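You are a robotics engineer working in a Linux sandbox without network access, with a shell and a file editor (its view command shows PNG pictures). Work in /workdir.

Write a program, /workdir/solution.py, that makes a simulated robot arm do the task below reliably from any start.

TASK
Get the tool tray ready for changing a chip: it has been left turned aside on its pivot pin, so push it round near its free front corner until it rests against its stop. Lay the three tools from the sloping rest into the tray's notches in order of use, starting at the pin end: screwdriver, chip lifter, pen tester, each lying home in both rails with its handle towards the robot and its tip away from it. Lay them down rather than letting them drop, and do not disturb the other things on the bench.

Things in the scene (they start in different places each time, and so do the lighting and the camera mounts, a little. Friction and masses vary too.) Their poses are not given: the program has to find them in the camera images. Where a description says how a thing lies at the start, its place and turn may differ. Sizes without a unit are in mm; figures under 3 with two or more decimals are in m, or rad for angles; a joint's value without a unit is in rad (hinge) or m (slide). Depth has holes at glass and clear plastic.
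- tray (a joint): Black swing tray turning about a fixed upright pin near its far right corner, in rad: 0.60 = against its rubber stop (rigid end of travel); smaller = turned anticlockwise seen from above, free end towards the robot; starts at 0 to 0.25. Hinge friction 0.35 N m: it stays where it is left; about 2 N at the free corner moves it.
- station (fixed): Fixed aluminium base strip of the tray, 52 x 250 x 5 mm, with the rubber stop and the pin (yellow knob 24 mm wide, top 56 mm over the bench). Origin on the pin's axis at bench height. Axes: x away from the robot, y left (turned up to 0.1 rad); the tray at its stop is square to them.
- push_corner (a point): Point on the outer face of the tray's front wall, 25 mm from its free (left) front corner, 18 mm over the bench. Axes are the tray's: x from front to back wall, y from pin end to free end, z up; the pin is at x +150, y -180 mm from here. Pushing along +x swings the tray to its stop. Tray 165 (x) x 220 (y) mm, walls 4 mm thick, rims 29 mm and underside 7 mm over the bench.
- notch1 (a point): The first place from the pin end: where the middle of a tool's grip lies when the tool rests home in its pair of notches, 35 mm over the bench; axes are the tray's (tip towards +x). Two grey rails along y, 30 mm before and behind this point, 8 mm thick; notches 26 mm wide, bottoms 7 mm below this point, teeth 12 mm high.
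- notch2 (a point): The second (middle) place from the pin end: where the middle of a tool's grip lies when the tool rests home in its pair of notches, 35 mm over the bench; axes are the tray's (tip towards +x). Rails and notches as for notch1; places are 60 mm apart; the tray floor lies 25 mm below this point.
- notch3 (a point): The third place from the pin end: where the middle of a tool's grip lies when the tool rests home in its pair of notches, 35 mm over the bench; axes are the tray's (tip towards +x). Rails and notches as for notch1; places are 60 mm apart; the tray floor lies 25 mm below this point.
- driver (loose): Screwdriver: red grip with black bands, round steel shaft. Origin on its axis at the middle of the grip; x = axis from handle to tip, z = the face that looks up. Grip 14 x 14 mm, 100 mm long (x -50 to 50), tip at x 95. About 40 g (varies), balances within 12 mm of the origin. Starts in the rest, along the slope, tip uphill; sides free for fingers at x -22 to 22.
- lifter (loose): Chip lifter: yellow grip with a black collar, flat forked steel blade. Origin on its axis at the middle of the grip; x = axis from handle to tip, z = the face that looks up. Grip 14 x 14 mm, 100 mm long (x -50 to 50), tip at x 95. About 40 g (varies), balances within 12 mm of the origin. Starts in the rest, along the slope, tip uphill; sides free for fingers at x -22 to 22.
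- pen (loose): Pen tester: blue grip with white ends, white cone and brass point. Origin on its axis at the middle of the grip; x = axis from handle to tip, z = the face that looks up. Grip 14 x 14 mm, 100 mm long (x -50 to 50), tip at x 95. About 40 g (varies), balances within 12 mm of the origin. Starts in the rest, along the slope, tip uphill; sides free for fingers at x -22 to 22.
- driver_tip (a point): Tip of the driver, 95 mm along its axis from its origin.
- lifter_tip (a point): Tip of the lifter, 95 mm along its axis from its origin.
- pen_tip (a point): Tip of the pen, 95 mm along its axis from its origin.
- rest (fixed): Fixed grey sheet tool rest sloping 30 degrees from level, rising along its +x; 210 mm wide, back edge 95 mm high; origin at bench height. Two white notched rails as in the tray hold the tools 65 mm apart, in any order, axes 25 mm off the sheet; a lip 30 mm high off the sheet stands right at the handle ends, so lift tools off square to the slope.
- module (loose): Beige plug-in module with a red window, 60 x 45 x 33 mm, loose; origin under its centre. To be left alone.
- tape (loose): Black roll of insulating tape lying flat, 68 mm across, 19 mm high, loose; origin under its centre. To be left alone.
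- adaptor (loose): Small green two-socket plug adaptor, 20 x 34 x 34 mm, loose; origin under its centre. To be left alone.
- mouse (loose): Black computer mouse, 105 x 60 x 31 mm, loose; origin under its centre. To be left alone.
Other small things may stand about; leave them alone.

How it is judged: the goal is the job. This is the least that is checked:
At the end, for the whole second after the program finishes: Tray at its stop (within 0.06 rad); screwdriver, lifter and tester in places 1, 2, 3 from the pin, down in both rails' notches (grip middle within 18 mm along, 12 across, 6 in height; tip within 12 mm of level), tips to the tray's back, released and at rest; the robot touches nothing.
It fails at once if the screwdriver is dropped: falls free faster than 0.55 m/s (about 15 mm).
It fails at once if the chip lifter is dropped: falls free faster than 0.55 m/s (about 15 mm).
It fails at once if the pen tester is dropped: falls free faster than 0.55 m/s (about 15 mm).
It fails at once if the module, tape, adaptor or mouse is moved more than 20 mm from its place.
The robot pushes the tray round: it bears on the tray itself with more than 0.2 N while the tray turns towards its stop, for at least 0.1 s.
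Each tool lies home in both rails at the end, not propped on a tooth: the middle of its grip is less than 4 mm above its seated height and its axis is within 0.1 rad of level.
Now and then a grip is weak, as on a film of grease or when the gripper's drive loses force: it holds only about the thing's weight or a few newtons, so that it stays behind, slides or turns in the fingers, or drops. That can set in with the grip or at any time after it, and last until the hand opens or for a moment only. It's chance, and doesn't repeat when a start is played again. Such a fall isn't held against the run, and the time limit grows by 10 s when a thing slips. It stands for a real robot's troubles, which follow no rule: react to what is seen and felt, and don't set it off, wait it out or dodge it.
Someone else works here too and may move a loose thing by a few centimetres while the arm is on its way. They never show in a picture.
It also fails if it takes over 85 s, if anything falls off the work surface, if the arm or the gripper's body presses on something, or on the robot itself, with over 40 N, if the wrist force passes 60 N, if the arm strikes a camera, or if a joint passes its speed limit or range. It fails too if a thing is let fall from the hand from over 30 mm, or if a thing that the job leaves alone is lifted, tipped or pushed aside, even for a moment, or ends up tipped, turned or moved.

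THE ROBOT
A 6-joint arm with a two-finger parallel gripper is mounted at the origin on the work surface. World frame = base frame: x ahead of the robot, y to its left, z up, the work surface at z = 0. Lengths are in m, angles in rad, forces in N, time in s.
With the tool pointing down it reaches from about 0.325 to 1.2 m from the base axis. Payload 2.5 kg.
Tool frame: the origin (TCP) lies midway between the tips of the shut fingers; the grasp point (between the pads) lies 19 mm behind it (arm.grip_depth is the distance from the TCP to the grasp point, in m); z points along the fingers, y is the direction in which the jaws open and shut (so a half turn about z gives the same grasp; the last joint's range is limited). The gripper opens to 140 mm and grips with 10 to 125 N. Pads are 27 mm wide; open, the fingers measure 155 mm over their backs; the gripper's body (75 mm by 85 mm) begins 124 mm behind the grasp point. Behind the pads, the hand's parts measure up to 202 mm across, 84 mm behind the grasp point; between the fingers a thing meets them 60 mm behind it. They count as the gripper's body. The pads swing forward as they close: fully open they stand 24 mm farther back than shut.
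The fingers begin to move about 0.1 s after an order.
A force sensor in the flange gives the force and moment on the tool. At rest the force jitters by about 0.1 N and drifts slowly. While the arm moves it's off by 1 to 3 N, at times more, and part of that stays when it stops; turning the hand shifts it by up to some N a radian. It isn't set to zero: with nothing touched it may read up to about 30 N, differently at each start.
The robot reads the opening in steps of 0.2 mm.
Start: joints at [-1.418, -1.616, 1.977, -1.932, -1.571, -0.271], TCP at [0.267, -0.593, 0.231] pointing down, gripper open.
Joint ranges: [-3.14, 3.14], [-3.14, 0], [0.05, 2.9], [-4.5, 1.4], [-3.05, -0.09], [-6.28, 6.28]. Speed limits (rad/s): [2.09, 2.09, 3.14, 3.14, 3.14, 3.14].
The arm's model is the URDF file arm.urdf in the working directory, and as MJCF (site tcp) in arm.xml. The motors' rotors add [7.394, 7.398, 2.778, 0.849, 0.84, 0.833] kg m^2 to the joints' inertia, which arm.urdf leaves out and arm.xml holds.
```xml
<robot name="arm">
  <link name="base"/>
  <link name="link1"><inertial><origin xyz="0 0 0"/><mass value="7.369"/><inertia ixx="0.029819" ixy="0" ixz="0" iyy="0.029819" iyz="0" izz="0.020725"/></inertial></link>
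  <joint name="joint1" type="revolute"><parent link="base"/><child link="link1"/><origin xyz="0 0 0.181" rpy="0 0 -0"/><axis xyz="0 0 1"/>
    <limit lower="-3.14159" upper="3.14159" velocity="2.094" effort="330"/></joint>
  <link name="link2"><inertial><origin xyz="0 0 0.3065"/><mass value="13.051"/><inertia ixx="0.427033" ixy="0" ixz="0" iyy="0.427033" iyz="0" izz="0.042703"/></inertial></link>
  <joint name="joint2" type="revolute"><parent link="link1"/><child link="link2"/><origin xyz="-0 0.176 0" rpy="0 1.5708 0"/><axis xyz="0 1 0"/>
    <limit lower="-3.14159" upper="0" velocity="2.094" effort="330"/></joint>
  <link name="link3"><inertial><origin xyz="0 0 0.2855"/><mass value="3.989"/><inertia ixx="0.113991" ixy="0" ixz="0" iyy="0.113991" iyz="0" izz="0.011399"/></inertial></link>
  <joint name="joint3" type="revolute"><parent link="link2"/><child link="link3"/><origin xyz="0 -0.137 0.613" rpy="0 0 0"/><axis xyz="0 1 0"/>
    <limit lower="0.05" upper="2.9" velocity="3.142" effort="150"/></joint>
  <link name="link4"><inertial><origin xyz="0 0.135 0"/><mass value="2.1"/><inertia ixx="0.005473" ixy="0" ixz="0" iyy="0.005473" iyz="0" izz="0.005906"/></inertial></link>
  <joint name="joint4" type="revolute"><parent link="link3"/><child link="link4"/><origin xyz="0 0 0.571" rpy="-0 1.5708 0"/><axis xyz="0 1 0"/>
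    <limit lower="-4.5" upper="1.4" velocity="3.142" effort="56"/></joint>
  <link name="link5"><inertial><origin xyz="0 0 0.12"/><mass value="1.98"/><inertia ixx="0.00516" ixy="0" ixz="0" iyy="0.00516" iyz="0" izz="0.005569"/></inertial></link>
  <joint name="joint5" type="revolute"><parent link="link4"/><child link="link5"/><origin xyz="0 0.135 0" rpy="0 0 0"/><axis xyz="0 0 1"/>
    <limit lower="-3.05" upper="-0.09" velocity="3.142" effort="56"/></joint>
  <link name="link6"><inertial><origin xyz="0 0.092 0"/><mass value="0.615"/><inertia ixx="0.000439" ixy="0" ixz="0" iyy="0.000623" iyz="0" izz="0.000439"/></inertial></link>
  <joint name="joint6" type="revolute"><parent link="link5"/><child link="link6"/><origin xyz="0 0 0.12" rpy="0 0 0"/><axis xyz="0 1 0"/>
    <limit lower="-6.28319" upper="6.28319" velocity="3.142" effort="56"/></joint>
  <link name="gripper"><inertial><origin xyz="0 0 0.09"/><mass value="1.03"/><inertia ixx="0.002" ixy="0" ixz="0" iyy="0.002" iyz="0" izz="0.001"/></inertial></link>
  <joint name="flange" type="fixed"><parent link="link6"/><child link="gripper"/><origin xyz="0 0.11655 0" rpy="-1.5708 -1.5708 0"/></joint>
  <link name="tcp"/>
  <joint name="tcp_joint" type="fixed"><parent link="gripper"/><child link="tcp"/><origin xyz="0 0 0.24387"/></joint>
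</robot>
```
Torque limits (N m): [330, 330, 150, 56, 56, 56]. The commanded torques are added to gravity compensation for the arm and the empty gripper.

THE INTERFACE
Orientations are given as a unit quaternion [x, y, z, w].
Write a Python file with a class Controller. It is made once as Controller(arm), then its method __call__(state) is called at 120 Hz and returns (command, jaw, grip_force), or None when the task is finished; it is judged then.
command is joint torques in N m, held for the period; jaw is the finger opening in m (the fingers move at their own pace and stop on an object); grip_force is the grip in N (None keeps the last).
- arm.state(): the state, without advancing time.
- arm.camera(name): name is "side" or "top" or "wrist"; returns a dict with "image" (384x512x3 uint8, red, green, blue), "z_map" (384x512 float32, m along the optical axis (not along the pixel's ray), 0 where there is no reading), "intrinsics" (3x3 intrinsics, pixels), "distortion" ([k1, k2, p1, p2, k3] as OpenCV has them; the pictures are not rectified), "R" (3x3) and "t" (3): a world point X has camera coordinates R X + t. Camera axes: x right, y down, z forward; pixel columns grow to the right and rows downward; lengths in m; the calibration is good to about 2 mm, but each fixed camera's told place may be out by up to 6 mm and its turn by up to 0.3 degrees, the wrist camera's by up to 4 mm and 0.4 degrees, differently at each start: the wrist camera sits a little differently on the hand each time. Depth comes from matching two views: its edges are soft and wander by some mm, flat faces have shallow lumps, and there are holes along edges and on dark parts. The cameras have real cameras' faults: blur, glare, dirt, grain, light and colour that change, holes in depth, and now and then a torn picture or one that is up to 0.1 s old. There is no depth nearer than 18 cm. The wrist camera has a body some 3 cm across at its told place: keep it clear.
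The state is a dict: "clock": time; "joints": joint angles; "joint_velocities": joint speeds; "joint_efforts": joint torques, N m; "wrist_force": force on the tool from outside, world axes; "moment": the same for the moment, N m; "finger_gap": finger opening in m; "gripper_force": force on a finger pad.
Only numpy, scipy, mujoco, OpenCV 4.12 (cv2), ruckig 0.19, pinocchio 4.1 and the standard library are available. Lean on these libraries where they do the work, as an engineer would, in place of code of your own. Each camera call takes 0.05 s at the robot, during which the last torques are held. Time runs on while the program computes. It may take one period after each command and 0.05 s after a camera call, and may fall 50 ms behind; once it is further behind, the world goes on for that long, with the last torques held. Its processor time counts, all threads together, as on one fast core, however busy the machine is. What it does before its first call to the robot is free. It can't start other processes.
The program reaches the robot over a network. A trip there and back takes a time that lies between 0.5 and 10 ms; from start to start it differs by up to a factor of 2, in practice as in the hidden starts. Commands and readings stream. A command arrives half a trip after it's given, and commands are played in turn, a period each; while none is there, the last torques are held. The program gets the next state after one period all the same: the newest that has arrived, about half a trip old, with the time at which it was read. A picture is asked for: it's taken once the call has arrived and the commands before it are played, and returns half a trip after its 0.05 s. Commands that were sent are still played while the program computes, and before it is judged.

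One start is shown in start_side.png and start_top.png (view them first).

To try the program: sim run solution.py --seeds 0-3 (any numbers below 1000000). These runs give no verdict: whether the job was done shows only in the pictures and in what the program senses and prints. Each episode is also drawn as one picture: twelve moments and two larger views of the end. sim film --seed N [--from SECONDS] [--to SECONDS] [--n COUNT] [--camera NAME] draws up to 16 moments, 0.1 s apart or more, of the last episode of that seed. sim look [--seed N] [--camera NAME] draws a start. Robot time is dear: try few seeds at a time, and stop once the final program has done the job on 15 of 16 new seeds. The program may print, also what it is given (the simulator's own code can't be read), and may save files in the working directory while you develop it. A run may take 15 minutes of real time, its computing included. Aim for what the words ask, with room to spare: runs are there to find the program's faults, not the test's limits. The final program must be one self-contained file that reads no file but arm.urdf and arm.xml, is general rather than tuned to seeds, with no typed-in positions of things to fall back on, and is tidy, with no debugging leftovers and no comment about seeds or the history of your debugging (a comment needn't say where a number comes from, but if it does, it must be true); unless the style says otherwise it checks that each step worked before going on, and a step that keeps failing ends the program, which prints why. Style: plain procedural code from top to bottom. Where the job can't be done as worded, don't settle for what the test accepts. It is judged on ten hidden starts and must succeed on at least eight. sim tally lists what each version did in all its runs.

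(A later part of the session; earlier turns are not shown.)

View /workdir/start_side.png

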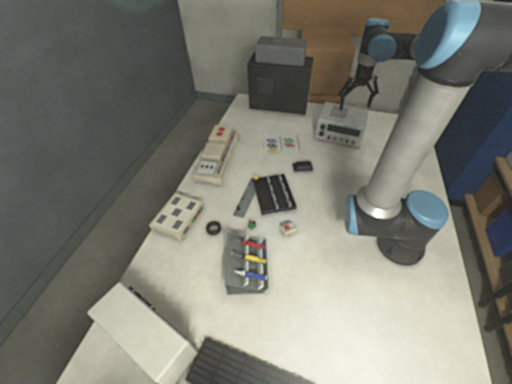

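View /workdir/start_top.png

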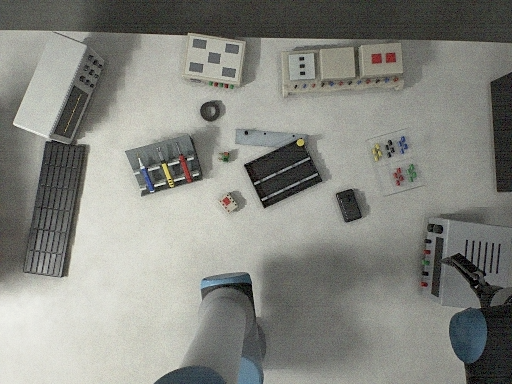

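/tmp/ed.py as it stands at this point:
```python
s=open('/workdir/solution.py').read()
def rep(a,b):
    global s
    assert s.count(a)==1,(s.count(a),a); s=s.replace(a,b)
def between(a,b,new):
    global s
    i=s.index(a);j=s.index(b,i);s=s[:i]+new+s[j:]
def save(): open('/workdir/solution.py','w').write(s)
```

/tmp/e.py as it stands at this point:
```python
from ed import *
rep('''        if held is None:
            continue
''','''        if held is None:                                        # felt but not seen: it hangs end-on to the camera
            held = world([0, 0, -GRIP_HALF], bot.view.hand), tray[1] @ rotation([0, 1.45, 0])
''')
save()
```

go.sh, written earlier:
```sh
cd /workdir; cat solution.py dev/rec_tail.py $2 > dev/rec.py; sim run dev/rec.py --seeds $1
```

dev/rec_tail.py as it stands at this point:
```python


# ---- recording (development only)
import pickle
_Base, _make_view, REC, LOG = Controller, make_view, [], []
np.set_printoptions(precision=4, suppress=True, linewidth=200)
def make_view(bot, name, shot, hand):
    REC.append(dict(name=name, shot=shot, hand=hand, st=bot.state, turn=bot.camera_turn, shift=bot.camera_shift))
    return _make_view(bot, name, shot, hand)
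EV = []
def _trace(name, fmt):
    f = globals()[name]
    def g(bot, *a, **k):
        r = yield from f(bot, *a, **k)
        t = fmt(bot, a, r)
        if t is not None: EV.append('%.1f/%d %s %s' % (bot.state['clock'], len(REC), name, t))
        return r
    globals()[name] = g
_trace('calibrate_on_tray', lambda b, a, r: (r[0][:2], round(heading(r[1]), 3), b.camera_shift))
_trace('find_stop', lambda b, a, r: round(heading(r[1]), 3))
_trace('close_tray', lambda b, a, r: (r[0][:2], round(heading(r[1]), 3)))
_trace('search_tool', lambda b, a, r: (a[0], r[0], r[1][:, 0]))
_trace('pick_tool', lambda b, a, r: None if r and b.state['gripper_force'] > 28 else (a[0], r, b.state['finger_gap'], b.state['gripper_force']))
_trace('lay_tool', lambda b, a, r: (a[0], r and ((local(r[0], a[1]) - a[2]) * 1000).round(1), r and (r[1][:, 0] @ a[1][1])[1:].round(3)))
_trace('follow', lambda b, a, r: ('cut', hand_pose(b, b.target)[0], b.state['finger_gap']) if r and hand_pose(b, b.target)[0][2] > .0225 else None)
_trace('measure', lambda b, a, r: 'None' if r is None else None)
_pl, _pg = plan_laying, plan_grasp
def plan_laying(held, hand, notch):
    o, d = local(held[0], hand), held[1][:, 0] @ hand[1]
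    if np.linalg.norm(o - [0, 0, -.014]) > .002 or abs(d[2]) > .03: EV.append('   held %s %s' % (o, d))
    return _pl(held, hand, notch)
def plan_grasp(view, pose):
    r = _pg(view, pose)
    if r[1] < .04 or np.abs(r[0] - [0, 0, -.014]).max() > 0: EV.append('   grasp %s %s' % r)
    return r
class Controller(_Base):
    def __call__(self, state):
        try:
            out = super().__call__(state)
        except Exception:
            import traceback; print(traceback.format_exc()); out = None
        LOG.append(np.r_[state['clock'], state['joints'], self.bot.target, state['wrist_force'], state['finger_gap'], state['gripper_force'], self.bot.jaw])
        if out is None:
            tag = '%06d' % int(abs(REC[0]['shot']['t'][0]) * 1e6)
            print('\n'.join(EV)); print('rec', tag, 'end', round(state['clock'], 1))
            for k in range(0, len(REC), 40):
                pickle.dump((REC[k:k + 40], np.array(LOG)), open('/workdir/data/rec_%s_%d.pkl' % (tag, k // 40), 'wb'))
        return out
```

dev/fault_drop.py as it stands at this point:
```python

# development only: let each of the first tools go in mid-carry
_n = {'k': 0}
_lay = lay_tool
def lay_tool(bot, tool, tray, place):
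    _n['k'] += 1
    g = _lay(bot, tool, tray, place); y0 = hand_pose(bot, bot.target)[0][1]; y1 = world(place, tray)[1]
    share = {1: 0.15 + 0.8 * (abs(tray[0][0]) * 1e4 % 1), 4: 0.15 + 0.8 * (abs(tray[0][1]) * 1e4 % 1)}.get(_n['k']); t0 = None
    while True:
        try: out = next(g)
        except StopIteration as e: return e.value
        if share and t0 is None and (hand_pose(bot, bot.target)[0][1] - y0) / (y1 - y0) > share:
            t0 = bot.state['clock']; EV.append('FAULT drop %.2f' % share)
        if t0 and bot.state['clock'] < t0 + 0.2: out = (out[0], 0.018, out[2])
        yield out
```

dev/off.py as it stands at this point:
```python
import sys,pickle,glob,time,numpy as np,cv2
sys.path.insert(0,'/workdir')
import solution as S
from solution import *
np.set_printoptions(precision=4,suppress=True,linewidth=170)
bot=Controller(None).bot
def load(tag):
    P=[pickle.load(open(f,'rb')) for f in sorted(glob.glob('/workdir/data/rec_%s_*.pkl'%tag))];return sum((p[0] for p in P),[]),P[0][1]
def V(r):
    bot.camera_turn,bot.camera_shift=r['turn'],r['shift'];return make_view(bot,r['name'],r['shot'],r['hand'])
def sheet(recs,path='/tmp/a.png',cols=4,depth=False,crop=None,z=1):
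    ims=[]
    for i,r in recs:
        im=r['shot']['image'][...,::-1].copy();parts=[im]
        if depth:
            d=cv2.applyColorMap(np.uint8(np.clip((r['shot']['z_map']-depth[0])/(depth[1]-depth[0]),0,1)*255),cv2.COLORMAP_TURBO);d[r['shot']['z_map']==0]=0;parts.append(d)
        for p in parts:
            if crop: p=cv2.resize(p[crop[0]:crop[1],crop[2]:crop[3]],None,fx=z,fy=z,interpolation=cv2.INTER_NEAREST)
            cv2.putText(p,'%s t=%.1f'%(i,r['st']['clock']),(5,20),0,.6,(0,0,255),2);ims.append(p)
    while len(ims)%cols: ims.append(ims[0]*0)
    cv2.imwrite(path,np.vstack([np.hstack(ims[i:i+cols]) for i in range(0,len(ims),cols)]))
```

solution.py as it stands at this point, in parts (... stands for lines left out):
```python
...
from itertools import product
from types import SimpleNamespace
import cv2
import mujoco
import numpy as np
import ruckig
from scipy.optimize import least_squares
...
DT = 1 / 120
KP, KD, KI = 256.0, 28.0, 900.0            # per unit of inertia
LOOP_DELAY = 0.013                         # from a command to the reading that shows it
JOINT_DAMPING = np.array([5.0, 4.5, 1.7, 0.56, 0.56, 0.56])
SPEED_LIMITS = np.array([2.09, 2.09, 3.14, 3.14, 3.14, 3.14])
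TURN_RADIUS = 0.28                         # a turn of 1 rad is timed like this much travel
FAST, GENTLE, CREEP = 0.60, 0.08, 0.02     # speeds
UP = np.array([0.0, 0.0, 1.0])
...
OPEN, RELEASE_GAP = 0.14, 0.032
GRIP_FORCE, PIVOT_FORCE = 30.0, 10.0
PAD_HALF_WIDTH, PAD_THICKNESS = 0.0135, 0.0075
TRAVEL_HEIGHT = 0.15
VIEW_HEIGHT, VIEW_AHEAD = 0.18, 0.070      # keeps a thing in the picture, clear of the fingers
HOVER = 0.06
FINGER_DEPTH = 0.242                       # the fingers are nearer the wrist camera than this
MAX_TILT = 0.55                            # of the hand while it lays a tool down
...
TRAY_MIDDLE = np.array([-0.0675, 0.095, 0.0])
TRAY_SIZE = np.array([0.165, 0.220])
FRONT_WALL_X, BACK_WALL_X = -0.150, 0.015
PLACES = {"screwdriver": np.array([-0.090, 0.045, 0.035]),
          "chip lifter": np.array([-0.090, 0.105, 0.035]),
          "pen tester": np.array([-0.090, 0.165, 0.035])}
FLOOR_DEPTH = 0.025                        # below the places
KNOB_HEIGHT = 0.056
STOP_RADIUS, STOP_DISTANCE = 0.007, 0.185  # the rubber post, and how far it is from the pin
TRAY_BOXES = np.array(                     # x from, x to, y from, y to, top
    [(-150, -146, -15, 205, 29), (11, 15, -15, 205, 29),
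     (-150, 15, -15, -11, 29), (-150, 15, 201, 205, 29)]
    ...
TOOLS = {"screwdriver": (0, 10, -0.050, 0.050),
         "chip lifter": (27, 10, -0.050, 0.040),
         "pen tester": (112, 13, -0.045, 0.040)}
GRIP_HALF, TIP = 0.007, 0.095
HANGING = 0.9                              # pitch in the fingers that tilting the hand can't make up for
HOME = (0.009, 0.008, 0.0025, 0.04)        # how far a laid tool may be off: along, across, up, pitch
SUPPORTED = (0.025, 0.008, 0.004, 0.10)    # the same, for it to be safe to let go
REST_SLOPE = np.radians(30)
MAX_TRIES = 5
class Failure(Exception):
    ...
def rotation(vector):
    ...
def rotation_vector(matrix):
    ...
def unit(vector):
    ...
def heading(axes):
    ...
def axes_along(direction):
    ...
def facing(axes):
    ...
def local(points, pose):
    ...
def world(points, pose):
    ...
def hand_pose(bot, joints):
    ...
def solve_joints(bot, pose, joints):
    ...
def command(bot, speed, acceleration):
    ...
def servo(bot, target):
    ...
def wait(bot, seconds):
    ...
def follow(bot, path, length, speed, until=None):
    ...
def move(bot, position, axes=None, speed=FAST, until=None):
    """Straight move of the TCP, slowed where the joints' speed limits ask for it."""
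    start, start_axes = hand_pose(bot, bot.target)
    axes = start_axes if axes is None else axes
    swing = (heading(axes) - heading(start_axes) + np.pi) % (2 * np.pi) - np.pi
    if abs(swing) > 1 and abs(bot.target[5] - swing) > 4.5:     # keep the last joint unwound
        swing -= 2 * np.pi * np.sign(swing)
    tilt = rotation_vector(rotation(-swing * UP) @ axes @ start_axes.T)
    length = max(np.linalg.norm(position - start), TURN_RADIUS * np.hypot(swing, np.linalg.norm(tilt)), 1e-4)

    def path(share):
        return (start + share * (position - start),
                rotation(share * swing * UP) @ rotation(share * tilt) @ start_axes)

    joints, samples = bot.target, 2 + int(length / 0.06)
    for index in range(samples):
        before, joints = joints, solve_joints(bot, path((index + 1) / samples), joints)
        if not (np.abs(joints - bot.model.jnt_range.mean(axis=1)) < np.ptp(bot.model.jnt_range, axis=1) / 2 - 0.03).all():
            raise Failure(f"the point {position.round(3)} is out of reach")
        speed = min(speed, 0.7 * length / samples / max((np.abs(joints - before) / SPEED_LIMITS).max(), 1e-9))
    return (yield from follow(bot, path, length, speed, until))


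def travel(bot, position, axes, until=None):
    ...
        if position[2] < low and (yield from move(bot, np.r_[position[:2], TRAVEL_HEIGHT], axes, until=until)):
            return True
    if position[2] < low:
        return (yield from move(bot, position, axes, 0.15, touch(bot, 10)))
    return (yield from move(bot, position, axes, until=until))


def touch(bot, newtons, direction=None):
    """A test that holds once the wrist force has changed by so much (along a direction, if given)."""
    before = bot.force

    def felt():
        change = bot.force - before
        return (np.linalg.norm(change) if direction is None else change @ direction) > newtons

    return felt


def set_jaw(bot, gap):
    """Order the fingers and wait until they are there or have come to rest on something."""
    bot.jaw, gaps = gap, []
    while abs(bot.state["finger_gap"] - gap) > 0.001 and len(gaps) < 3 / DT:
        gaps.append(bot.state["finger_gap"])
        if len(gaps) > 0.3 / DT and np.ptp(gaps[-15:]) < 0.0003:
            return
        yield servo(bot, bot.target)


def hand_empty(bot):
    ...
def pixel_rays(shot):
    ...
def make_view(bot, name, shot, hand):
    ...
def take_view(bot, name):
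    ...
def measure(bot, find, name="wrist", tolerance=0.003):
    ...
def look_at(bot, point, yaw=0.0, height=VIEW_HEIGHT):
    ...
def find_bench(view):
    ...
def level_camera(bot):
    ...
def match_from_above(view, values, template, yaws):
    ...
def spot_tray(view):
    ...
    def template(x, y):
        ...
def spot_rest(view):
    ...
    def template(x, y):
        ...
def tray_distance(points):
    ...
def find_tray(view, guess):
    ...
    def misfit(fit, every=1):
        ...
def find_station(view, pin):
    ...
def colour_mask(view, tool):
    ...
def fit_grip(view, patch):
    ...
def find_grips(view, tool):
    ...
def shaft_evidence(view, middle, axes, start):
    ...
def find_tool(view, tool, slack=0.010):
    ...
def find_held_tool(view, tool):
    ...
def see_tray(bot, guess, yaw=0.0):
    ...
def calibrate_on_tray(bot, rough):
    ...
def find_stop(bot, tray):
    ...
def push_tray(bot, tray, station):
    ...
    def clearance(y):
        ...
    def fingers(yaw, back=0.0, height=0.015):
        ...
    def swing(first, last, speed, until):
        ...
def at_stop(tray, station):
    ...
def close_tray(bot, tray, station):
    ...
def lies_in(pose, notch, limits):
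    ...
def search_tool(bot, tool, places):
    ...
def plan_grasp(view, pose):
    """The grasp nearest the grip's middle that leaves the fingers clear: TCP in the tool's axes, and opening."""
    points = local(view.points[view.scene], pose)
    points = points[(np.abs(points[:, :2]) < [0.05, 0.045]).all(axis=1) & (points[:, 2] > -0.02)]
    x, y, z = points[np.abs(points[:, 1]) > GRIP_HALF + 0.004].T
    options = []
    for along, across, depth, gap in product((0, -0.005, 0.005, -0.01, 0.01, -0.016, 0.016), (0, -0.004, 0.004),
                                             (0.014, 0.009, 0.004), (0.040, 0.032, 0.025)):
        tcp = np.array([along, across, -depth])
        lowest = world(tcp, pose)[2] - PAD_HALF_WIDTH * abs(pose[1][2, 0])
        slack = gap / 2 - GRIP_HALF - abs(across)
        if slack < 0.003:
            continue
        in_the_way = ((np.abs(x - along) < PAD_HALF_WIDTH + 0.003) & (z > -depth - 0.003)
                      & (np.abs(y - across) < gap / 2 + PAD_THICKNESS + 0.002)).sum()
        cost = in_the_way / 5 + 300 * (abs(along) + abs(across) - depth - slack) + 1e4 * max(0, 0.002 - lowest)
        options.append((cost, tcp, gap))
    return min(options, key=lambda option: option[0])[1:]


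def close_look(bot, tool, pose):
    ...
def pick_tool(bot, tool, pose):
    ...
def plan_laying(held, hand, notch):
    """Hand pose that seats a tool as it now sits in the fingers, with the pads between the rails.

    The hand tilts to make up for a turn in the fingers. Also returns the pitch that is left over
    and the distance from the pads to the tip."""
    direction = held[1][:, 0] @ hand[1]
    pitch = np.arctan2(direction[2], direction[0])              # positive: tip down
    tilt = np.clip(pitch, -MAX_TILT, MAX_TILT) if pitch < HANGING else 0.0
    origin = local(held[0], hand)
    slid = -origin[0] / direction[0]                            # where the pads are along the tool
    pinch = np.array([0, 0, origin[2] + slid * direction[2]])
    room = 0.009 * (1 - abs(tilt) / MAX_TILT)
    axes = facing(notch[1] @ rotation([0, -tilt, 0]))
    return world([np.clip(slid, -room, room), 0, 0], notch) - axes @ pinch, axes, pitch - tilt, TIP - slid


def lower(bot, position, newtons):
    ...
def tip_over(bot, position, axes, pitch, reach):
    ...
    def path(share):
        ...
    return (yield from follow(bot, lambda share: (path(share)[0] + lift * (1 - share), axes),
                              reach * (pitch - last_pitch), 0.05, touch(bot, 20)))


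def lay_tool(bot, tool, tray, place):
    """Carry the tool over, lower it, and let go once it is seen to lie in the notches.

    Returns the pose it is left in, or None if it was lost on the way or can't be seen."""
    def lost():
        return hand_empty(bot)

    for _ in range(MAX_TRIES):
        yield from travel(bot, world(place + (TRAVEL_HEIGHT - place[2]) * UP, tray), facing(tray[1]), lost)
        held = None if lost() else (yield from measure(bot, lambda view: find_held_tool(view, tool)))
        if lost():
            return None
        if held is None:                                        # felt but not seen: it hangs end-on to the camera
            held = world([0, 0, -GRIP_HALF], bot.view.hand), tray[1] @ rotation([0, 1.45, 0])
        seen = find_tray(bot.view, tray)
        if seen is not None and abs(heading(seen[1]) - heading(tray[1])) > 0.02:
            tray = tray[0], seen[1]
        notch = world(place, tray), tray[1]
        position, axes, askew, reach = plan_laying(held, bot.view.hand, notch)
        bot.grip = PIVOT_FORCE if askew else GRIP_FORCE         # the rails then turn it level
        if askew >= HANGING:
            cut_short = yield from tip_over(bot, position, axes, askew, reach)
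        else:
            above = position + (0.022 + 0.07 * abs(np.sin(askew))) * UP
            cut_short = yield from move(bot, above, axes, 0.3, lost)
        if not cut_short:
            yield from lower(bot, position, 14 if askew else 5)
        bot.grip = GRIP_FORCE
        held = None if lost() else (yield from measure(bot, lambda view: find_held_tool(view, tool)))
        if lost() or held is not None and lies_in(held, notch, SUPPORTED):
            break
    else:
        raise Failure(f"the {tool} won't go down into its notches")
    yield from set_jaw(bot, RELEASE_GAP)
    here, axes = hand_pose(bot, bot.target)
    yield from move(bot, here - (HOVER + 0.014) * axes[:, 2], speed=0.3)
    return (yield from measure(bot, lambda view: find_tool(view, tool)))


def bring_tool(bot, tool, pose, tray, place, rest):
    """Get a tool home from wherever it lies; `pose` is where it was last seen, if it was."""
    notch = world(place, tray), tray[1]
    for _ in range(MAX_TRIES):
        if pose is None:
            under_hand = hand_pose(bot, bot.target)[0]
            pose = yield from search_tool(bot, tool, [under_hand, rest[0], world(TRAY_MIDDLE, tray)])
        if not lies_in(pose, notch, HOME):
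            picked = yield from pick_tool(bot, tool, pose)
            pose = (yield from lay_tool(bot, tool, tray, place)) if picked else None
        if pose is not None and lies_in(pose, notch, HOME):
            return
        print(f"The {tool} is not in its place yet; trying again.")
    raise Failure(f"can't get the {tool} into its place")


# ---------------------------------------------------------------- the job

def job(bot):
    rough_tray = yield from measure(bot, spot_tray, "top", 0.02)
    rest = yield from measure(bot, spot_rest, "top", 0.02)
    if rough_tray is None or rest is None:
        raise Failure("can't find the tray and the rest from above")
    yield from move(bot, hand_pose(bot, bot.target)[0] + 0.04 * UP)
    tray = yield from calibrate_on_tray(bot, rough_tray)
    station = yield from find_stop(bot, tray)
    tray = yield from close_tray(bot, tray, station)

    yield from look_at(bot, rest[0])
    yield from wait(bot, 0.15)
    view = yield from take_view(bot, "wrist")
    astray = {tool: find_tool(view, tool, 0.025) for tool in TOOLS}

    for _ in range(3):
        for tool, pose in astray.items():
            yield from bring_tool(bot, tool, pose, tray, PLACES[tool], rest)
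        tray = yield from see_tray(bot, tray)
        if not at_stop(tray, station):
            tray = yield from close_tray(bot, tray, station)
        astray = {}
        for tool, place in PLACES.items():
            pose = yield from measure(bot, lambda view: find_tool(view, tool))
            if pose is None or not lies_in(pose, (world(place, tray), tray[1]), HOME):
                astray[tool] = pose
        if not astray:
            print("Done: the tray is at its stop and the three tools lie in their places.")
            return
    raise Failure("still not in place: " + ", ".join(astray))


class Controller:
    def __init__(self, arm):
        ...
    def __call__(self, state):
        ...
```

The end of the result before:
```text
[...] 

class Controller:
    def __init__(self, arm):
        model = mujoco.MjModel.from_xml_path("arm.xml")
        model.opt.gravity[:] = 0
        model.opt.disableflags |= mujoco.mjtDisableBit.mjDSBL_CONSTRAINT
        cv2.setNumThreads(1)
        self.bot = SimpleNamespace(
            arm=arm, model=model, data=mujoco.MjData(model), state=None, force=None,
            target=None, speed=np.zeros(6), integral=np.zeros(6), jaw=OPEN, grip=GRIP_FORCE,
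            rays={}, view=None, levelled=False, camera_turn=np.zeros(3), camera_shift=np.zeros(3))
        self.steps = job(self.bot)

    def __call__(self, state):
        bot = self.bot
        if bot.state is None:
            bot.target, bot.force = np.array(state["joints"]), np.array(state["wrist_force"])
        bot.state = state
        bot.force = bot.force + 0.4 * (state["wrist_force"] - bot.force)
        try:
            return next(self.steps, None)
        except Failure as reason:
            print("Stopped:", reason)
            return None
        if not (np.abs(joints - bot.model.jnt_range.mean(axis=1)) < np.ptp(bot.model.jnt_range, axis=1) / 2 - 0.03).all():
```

```bash
cd /workdir; cat > /tmp/e.py <<'E'
from ed import *
between("def touch(","def set_jaw",'''def touch(bot, newtons):
    """A test that holds once the wrist force has changed by so much."""
    before = bot.force
    return lambda: np.linalg.norm(bot.force - before) > newtons


''')
rep('''        if not (np.abs(joints - bot.model.jnt_range.mean(axis=1)) < np.ptp(bot.model.jnt_range, axis=1) / 2 - 0.03).all():
''','''        if not ((joints > lowest + 0.03) & (joints < highest - 0.03)).all():
''')
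rep("    joints, samples = bot.target","    lowest, highest = bot.model.jnt_range.T\n    joints, samples = bot.target")
rep('''    slid = -origin[0] / direction[0]                            # where the pads are along the tool
    pinch = np.array([0, 0, origin[2] + slid * direction[2]])
''','''    slid = ([0, 0, -0.010] - origin) @ direction                # where the pads are along the tool
    pinch = (origin + slid * direction) * [1, 0, 1]
''')
rep('''    Returns the pose it is left in, or None if it was lost on the way or can't be seen."""''',
'''    Returns the pose it is left in (None if it was lost on the way or can't be seen), and the tray's."""''')
rep('''        if lost():
            return None
''','''        if lost():
            return None, tray
''')
rep('''        seen = find_tray(bot.view, tray)
        if seen is not None and abs(heading(seen[1]) - heading(tray[1])) > 0.02:
            tray = tray[0], seen[1]
''','''        seen = find_tray(bot.view, tray)
        if seen is not None and abs(heading(seen[1]) - heading(tray[1])) > 0.02:    # it has been knocked
            tray = (yield from measure(bot, lambda view: find_tray(view, seen))) or tray
''')
rep('''    return (yield from measure(bot, lambda view: find_tool(view, tool)))
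''','''    return (yield from measure(bot, lambda view: find_tool(view, tool))), tray
''')
between("def bring_tool(","# ---------------------------------------------------------------- the job",'''def is_home(tool, pose, tray):
    return pose is not None and lies_in(pose, (world(PLACES[tool], tray), tray[1]), HOME)


def bring_tool(bot, tool, pose, tray, rest):
    """Get a tool home from wherever it lies; `pose` is where it was last seen, if it was. Returns the tray's pose."""
    for _ in range(MAX_TRIES):
        if pose is None:
            under_hand = hand_pose(bot, bot.target)[0]
            pose = yield from search_tool(bot, tool, [under_hand, rest[0], world(TRAY_MIDDLE, tray)])
        if not is_home(tool, pose, tray):
            if (yield from pick_tool(bot, tool, pose)):
                pose, tray = yield from lay_tool(bot, tool, tray, PLACES[tool])
            else:
                pose = None
        if is_home(tool, pose, tray):
            return tray
        print(f"The {tool} is not in its place yet.")
    raise Failure(f"can't get the {tool} into its place")


''')
rep("            yield from bring_tool(bot, tool, pose, tray, PLACES[tool], rest)","            tray = yield from bring_tool(bot, tool, pose, tray, rest)")
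rep("        for tool, place in PLACES.items():","        for tool in TOOLS:")
rep("if pose is None or not lies_in(pose, (world(place, tray), tray[1]), HOME):","if not is_home(tool, pose, tray):")
save()
E
python3 /tmp/e.py
python3 - <<'E'
s=open('/workdir/dev/rec_tail.py').read()
s=s.replace("r and ((local(r[0], a[1]) - a[2]) * 1000).round(1), r and (r[1][:, 0] @ a[1][1])[1:].round(3)","r[0] and ((local(r[0][0], r[1]) - a[2]) * 1000).round(1), r[0] and (r[0][1][:, 0] @ r[1][1]).round(3)")
open('/workdir/dev/rec_tail.py','w').write(s)
E
sed -i 's/k.\] += 1$/k'"'"'] += 1/; s/{1: 0.15 + 0.8 \* (abs(tray\[0\]\[0\]) \* 1e4 % 1), 4: 0.15 + 0.8 \* (abs(tray\[0\]\[1\]) \* 1e4 % 1)}/{2: 0.001 + 0.3 * (abs(tray[0][0]) * 1e4 % 1) ** 2}/' dev/fault_drop.py; grep share dev/fault_drop.py | head -1; sh dev/go.sh 20-22 dev/fault_drop.py | grep -v -e drawn -e find_stop
```

```text
    share = {2: 0.001 + 0.3 * (abs(tray[0][0]) * 1e4 % 1) ** 2}.get(_n['k']); t0 = None
seed 20: ran (50.48 s, 0.29 s of it while the program computed)
  peaks (forces smoothed over 0.04 s; joint_speed as a share of its limit): {'wrist_N': 10.8, 'joint_speed': 0.7}
  printed:
    The chip lifter is not in its place yet.
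    Done: the tray is at its stop and the three tools lie in their places.
    5.2/10 calibrate_on_tray (array([ 0.6665, -0.3438]), np.float64(0.504), array([ 0.0002,  0.0002, -0.0001]))
    11.8/14 close_tray (array([ 0.6664, -0.3437]), np.float64(0.0))
    21.6/23 lay_tool ('screwdriver', array([-0.2, -0.4,  0.4]), array([ 1.   , -0.001, -0.001]))
    FAULT drop 0.10
    27.4/25 follow ('cut', array([ 0.5696, -0.2151,  0.15  ]), 0.0)
    27.4/25 lay_tool ('chip lifter', None, None)
    28.4/27 search_tool ('chip lifter', array([ 0.5327, -0.0762,  0.0066]), array([ 0.9853, -0.1707, -0.0036]))
       grasp [ 0.     0.    -0.004] 0.025
    32.1/29 pick_tool ('chip lifter', True, 0.012561, 22.989134788513184)
       held [-0.0007  0.001  -0.0046] [ 0.9991 -0.0394  0.0128]
    37.1/35 lay_tool ('chip lifter', array([ 0.2, -0.5,  0.5]), array([ 1.   , -0.001,  0.   ]))
    46.4/43 lay_tool ('pen tester', array([0.1, 0.1, 0.3]), array([ 1.   ,  0.005, -0.002]))
    rec 043845 end 49.1
seed 21: ran (49.85 s, 0.12 s of it while the program computed)
  peaks (forces smoothed over 0.04 s; joint_speed as a share of its limit): {'wrist_N': 8.88, 'joint_speed': 0.69}
  printed:
    The chip lifter is not in its place yet.
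    Done: the tray is at its stop and the three tools lie in their places.
    5.2/10 calibrate_on_tray (array([ 0.6817, -0.1896]), np.float64(0.361), array([-0.0006,  0.0012,  0.0004]))
    11.7/14 close_tray (array([ 0.6818, -0.1895]), np.float64(-0.082))
    20.2/19 follow ('cut', array([ 0.5961, -0.1373,  0.0238]), 0.012084)
    21.8/23 lay_tool ('screwdriver', array([-0. ,  0. ,  0.1]), array([ 1.   ,  0.003, -0.002]))
    FAULT drop 0.05
    27.5/25 follow ('cut', array([ 0.5883, -0.0251,  0.15  ]), 0.0)
    27.5/25 lay_tool ('chip lifter', None, None)
    28.5/27 search_tool ('chip lifter', array([0.5499, 0.0454, 0.007 ]), array([0.874 , 0.4859, 0.0062]))
       grasp [ 0.016  0.    -0.004] 0.025
       held [-0.0169  0.0008 -0.0047] [ 0.9998 -0.0072 -0.0204]
    35.2/31 follow ('cut', array([ 0.6092, -0.0782,  0.0313]), 0.012084)
    36.8/35 lay_tool ('chip lifter', array([-7.5, -0.4,  0.6]), array([ 1.   ,  0.006, -0.014]))
    45.8/43 lay_tool ('pen tester', array([-0.2, -0.2, -0.1]), array([ 1.   ,  0.011, -0.002]))
    rec 024194 end 48.5
seed 22: ran (51.23 s, 0.18 s of it while the program computed)
  peaks (forces smoothed over 0.04 s; joint_speed as a share of its limit): {'wrist_N': 8.81, 'joint_speed': 0.7}
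  printed:
    The chip lifter is not in its place yet.
    Done: the tray is at its stop and the three tools lie in their places.
    5.2/10 calibrate_on_tray (array([ 0.6516, -0.2096]), np.float64(0.518), array([ 0.0023,  0.0003, -0.0023]))
    11.9/14 close_tray (array([ 0.6521, -0.2088]), np.float64(0.035))
    22.1/23 lay_tool ('screwdriver', array([-0.7, -0.3,  0.2]), array([1.   , 0.013, 0.001]))
    FAULT drop 0.07
    28.0/25 follow ('cut', array([0.5425, 0.0651, 0.15  ]), 0.0)
    28.0/25 lay_tool ('chip lifter', None, None)
    29.1/27 search_tool ('chip lifter', array([0.4629, 0.1948, 0.0069]), array([ 0.9941, -0.1082,  0.0004]))
       grasp [ 0.     0.    -0.004] 0.025
       held [-0.0006  0.0008 -0.0047] [ 0.9999 -0.0056  0.0156]
    36.1/31 follow ('cut', array([ 0.5591, -0.107 ,  0.0313]), 0.012084)
    37.7/35 lay_tool ('chip lifter', array([ 0.6, -0.4,  0.3]), array([1.   , 0.001, 0.002]))
    47.2/43 lay_tool ('pen tester', array([-0.7, -0.1,  0. ]), array([ 1.   ,  0.01 , -0.002]))
    rec 004457 end 49.9
3 run
```

```bash
cd /workdir; cat > /tmp/e.py <<'E'
from ed import *
rep('''    points = local(view.points[view.scene], pose)
    points = points[(np.abs(points[:, :2]) < [0.05''','''    points = local(view.points[view.scene & (view.points[..., 2] > 0.003)], pose)
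    points = points[(np.abs(points[:, :2]) < [0.05''')
save()
E
python3 /tmp/e.py; sim run solution.py --seeds 100-107
```

```text
seed 100: ran (44.87 s, 0.23 s of it while the program computed)
  peaks (forces smoothed over 0.04 s; joint_speed as a share of its limit): {'wrist_N': 10.67, 'joint_speed': 0.69}
  printed:
    Done: the tray is at its stop and the three tools lie in their places.
seed 101: ran (49.56 s, 0.3 s of it while the program computed)
  peaks (forces smoothed over 0.04 s; joint_speed as a share of its limit): {'wrist_N': 11.39, 'joint_speed': 0.7}
  printed:
    The screwdriver is not in its place yet.
    Done: the tray is at its stop and the three tools lie in their places.
seed 102: ran (45.03 s, 0.38 s of it while the program computed)
  peaks (forces smoothed over 0.04 s; joint_speed as a share of its limit): {'wrist_N': 9.3, 'joint_speed': 0.69}
  printed:
    Done: the tray is at its stop and the three tools lie in their places.
seed 103: ran (44.74 s, 0.12 s of it while the program computed)
  peaks (forces smoothed over 0.04 s; joint_speed as a share of its limit): {'wrist_N': 11.6, 'joint_speed': 0.69}
  printed:
    Done: the tray is at its stop and the three tools lie in their places.
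seed 104: ran (44.97 s, 0.27 s of it while the program computed)
  peaks (forces smoothed over 0.04 s; joint_speed as a share of its limit): {'wrist_N': 8.46, 'joint_speed': 0.69}
  printed:
    Done: the tray is at its stop and the three tools lie in their places.
seed 105: ran (45.12 s, 0.12 s of it while the program computed)
  peaks (forces smoothed over 0.04 s; joint_speed as a share of its limit): {'wrist_N': 10.05, 'joint_speed': 0.69}
  printed:
    Done: the tray is at its stop and the three tools lie in their places.
seed 106: ran (45.03 s, 0.31 s of it while the program computed)
  peaks (forces smoothed over 0.04 s; joint_speed as a share of its limit): {'wrist_N': 9.63, 'joint_speed': 0.69}
  printed:
    Done: the tray is at its stop and the three tools lie in their places.
seed 107: ran (45.47 s, 0.39 s of it while the program computed)
  peaks (forces smoothed over 0.04 s; joint_speed as a share of its limit): {'wrist_N': 8.92, 'joint_speed': 0.69}
  printed:
    Done: the tray is at its stop and the three tools lie in their places.
seed 100 drawn, picture: /workdir/pics/film_37_100.png
seed 101 drawn, picture: /workdir/pics/film_37_101.png
seed 102 drawn, picture: /workdir/pics/film_37_102.png
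seed 103 drawn, picture: /workdir/pics/film_37_103.png
seed 104 drawn, picture: /workdir/pics/film_37_104.png
seed 105 drawn, picture: /workdir/pics/film_37_105.png
seed 106 drawn, picture: /workdir/pics/film_37_106.png
seed 107 drawn, picture: /workdir/pics/film_37_107.png
8 run
```

```bash
cd /workdir; sim run solution.py --seeds 108-115 | grep -v drawn; sim film --seed 101 --from 14 --to 24 --n 12 --camera wrist; python3 -c "
import cv2,glob,numpy as np
ims=[]
for s in range(100,116):
    f=glob.glob('pics/film_*_%d.png'%s)[0];a=cv2.imread(f)[675:1025,50:550].copy();cv2.putText(a,str(s),(5,340),0,.8,(0,0,255),2);ims.append(a)
cv2.imwrite('/tmp/a.png',np.vstack([np.hstack(ims[i:i+4]) for i in range(0,16,4)]))
ims=[]
for s in range(100,116):
    f=glob.glob('pics/film_*_%d.png'%s)[0];a=cv2.imread(f);ims+=[a[50:200,60:240],a[500:650,960:1140]]
ims=[cv2.resize(i,None,fx=1.4,fy=1.4) for i in ims]
cv2.imwrite('/tmp/b.png',np.vstack([np.hstack(ims[i:i+8]) for i in range(0,32,8)]))"; ls -t pics | head -2; sim tally
```

View /tmp/a.png

View /tmp/b.png

```text
seed 108: ran (45.76 s, 0.28 s of it while the program computed)
  peaks (forces smoothed over 0.04 s; joint_speed as a share of its limit): {'wrist_N': 10.17, 'joint_speed': 0.69}
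  printed:
    Done: the tray is at its stop and the three tools lie in their places.
seed 109: ran (44.85 s, 0.33 s of it while the program computed)
  peaks (forces smoothed over 0.04 s; joint_speed as a share of its limit): {'wrist_N': 9.37, 'joint_speed': 0.69}
  printed:
    Done: the tray is at its stop and the three tools lie in their places.
seed 110: ran (45.14 s, 0.37 s of it while the program computed)
  peaks (forces smoothed over 0.04 s; joint_speed as a share of its limit): {'wrist_N': 8.36, 'joint_speed': 0.69}
  printed:
    Done: the tray is at its stop and the three tools lie in their places.
seed 111: ran (46.22 s, 0.39 s of it while the program computed)
  peaks (forces smoothed over 0.04 s; joint_speed as a share of its limit): {'wrist_N': 8.26, 'joint_speed': 0.71}
  printed:
    Done: the tray is at its stop and the three tools lie in their places.
seed 112: ran (45.68 s, 0.27 s of it while the program computed)
  peaks (forces smoothed over 0.04 s; joint_speed as a share of its limit): {'wrist_N': 8.52, 'joint_speed': 0.7}
  printed:
    Done: the tray is at its stop and the three tools lie in their places.
seed 113: ran (45.76 s, 0.29 s of it while the program computed)
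  peaks (forces smoothed over 0.04 s; joint_speed as a share of its limit): {'wrist_N': 9.14, 'joint_speed': 0.7}
  printed:
    Done: the tray is at its stop and the three tools lie in their places.
seed 114: ran (45.33 s, 0.3 s of it while the program computed)
  peaks (forces smoothed over 0.04 s; joint_speed as a share of its limit): {'wrist_N': 10.2, 'joint_speed': 0.69}
  printed:
    Done: the tray is at its stop and the three tools lie in their places.
seed 115: ran (46.21 s, 0.34 s of it while the program computed)
  peaks (forces smoothed over 0.04 s; joint_speed as a share of its limit): {'wrist_N': 9.63, 'joint_speed': 0.69}
  printed:
    Done: the tray is at its stop and the three tools lie in their places.
8 run
picture: /workdir/pics/part_1_101.png
part_1_101.png
film_45_115.png
version 1, dev/probe.py: 2 runs, on seeds 0-1; peak wrist force 0 N, highest fall 0 mm, largest shift of a thing to be left alone 0 mm
version 2, dev/collect.py: 3 runs, on seeds 0-2; peak wrist force 2 N, highest fall 0 mm, largest shift of a thing to be left alone 0 mm
version 3, dev/rec.py: 2 runs, on seeds 1-2; peak wrist force 19 N, highest fall 0 mm, largest shift of a thing to be left alone 0 mm
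version 4, dev/rec.py: 4 runs, on seeds 2-5; peak wrist force 32 N, highest fall 0 mm, largest shift of a thing to be left alone 0 mm
version 5, dev/rec.py: 3 runs, on seeds 6-8; peak wrist force 11 N, highest fall 110 mm, largest shift of a thing to be left alone 3 mm
version 6, dev/rec.py: 2 runs, on seeds 9-10; peak wrist force 29 N, highest fall 97 mm, largest shift of a thing to be left alone 0 mm
version 7, dev/rec.py: 1 runs, on seeds 11; peak wrist force 13 N, highest fall 0 mm, largest shift of a thing to be left alone 0 mm
version 8, dev/rec.py: 8 runs, on seeds 12-19; peak wrist force 12 N, highest fall 0 mm, largest shift of a thing to be left alone 0 mm
version 9, dev/rec.py: 1 runs, on seeds 12; peak wrist force 14 N, highest fall 0 mm, largest shift of a thing to be left alone 0 mm
version 10, dev/rec.py: 3 runs, on seeds 20-22; peak wrist force 11 N, highest fall 113 mm, largest shift of a thing to be left alone 5 mm
version 11, solution.py as it stands: 16 runs, on seeds 100-115; peak wrist force 12 N, highest fall 1 mm, largest shift of a thing to be left alone 0 mm
```

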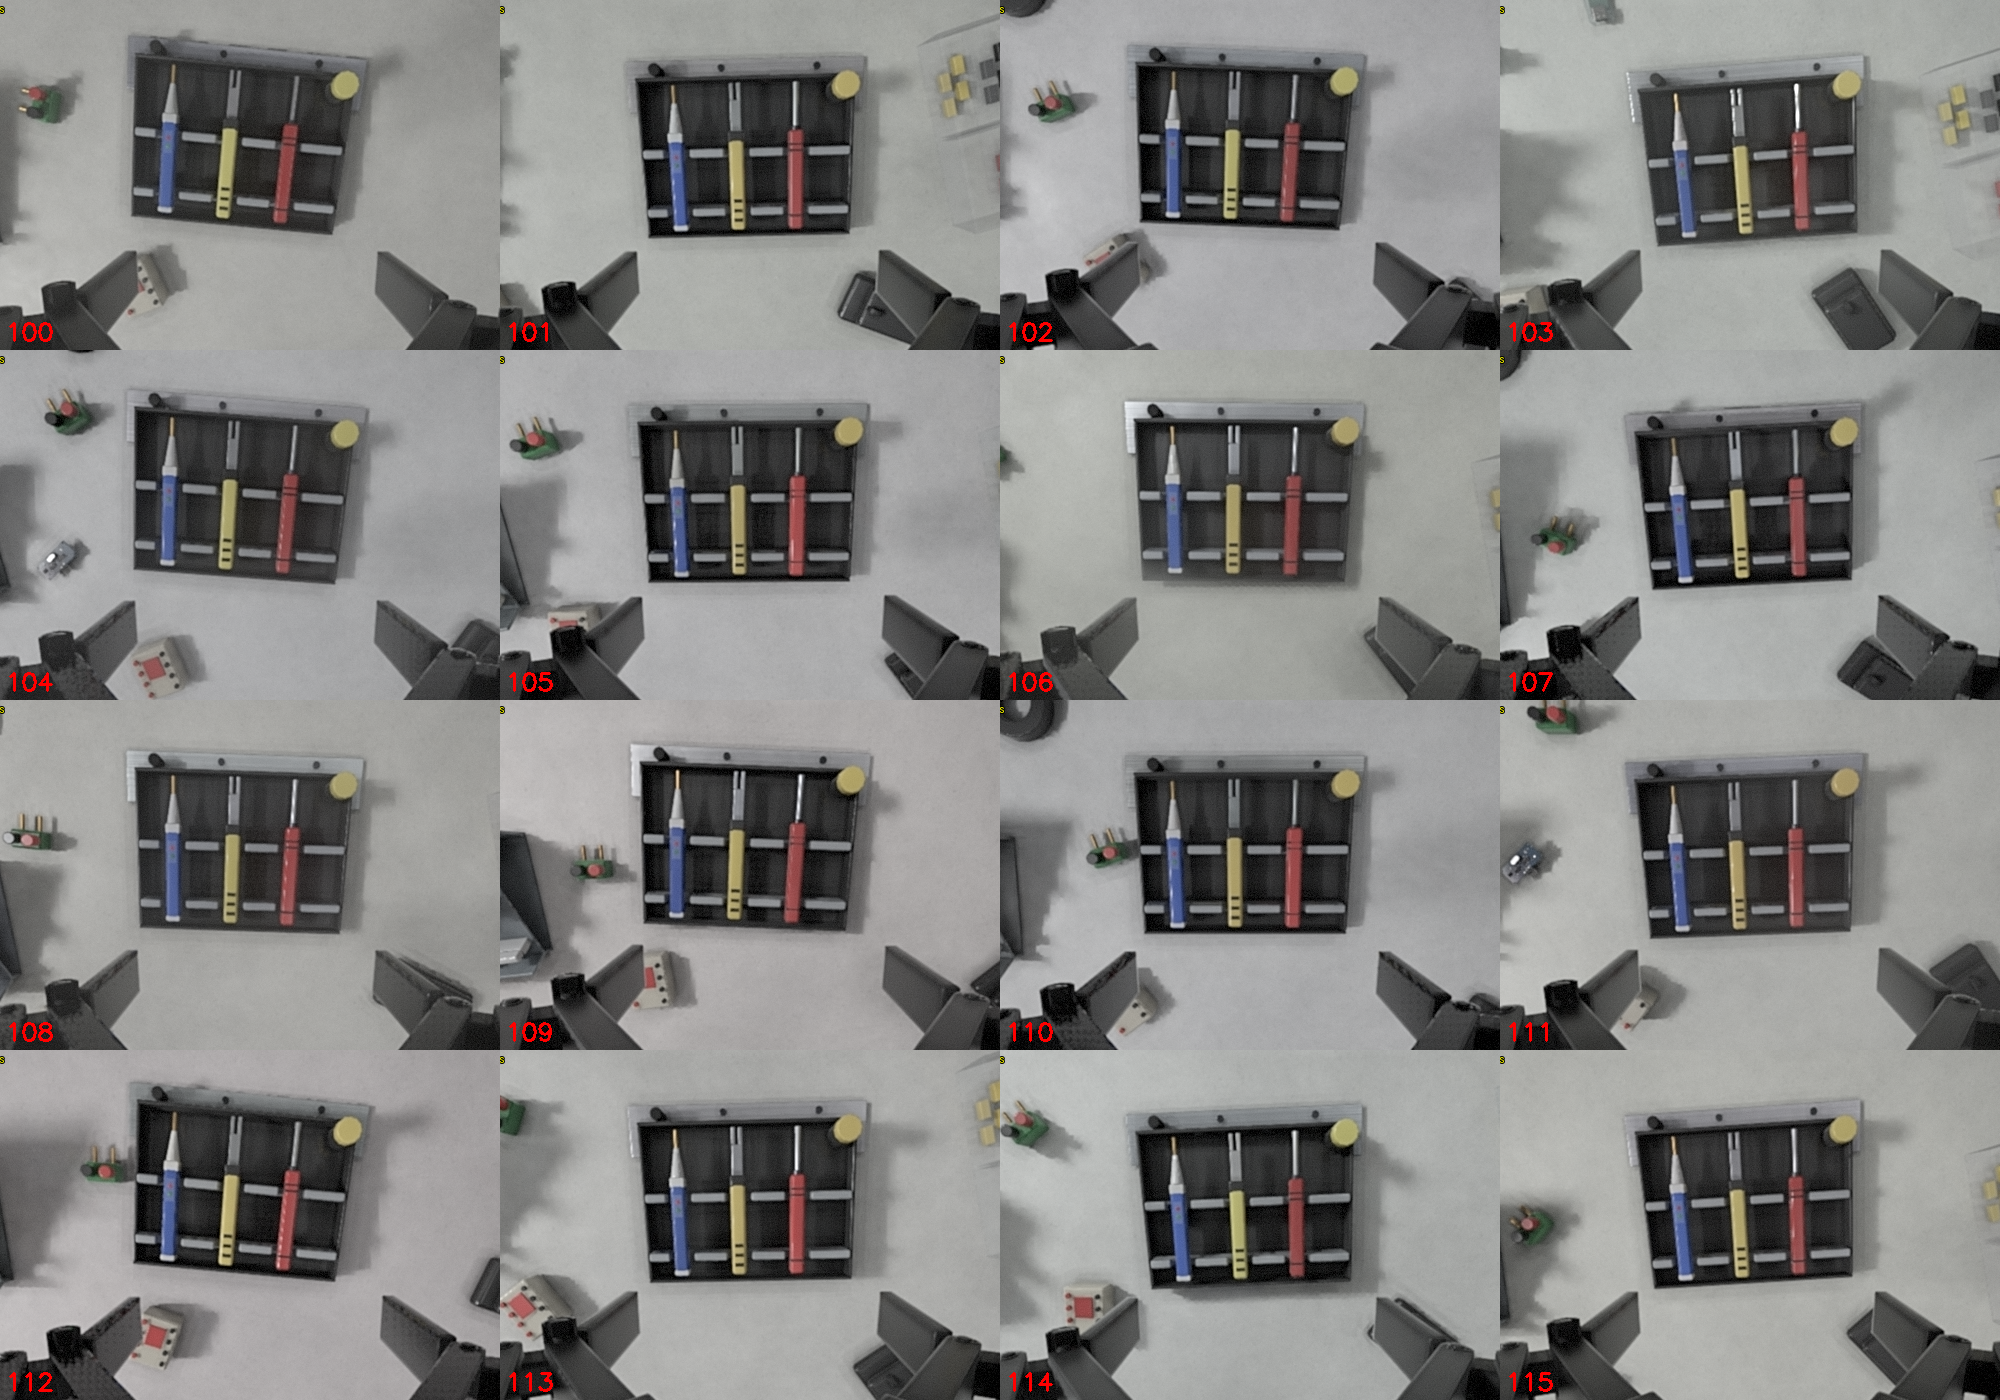

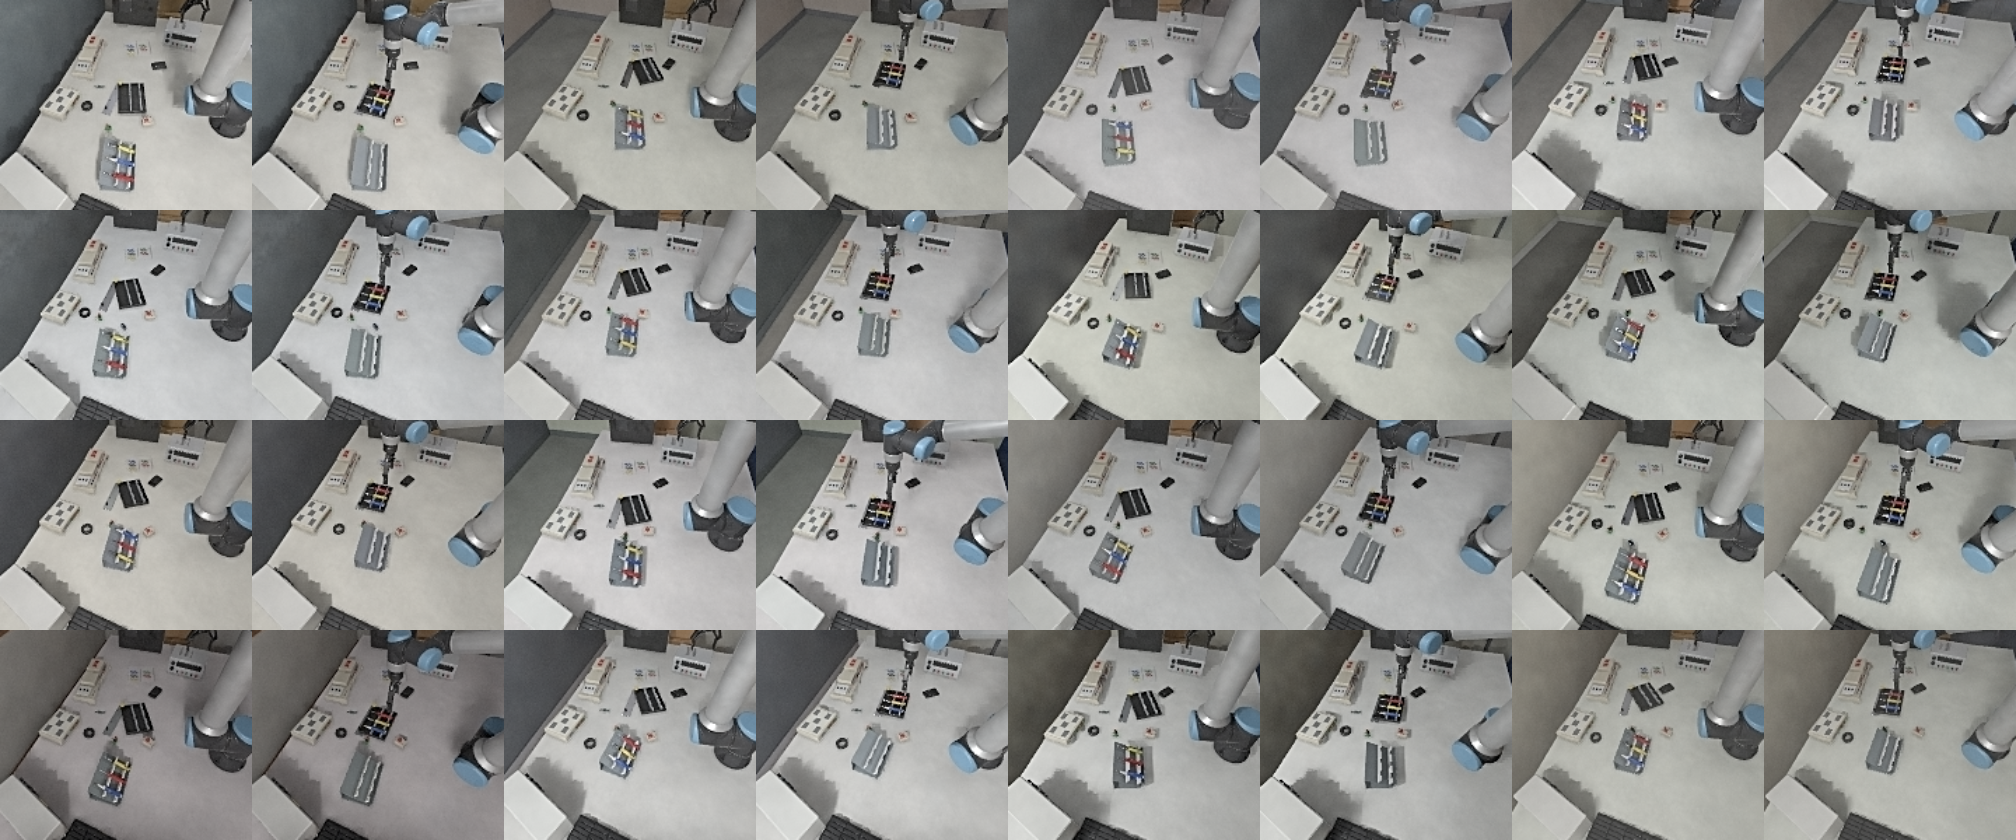

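View /workdir/pics/part_1_101.png

```bash
cd /workdir; rm -rf data __pycache__ dev/__pycache__; grep -n -e "print(" -e "open(" -e seed solution.py; wc -l solution.py
```

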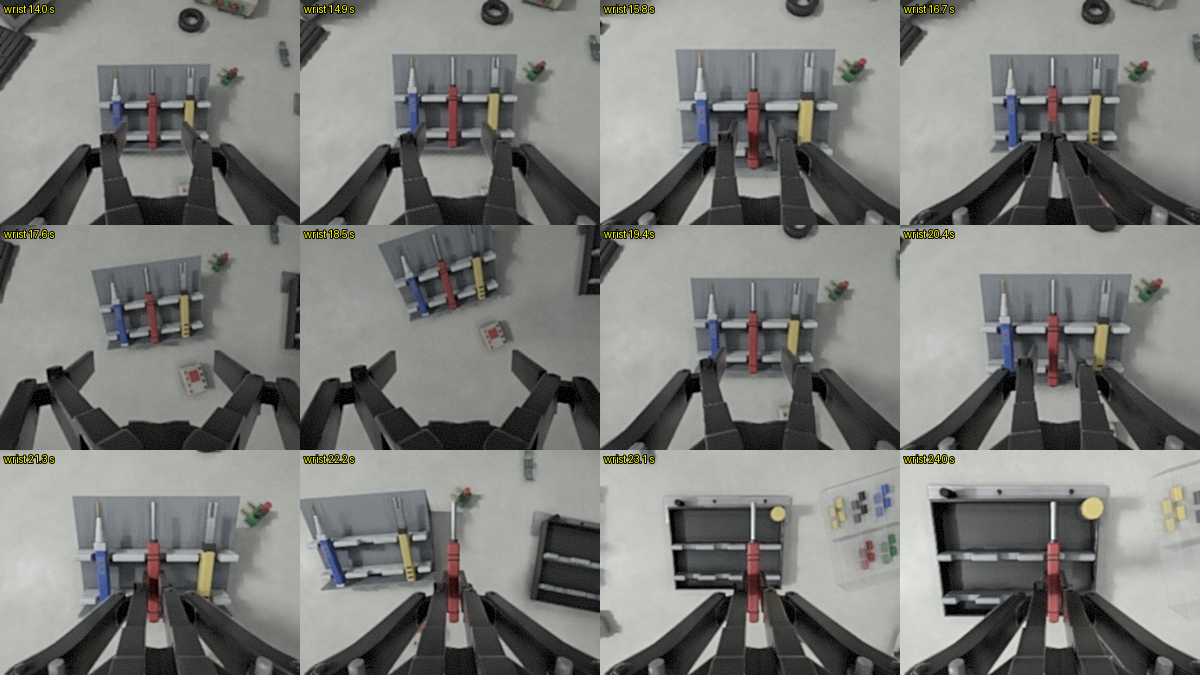

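```text
775:        print(f"The {tool} is not in its place yet.")
808:            print("Done: the tray is at its stop and the three tools lie in their places.")
834:            print("Stopped:", reason)
835 solution.py
```

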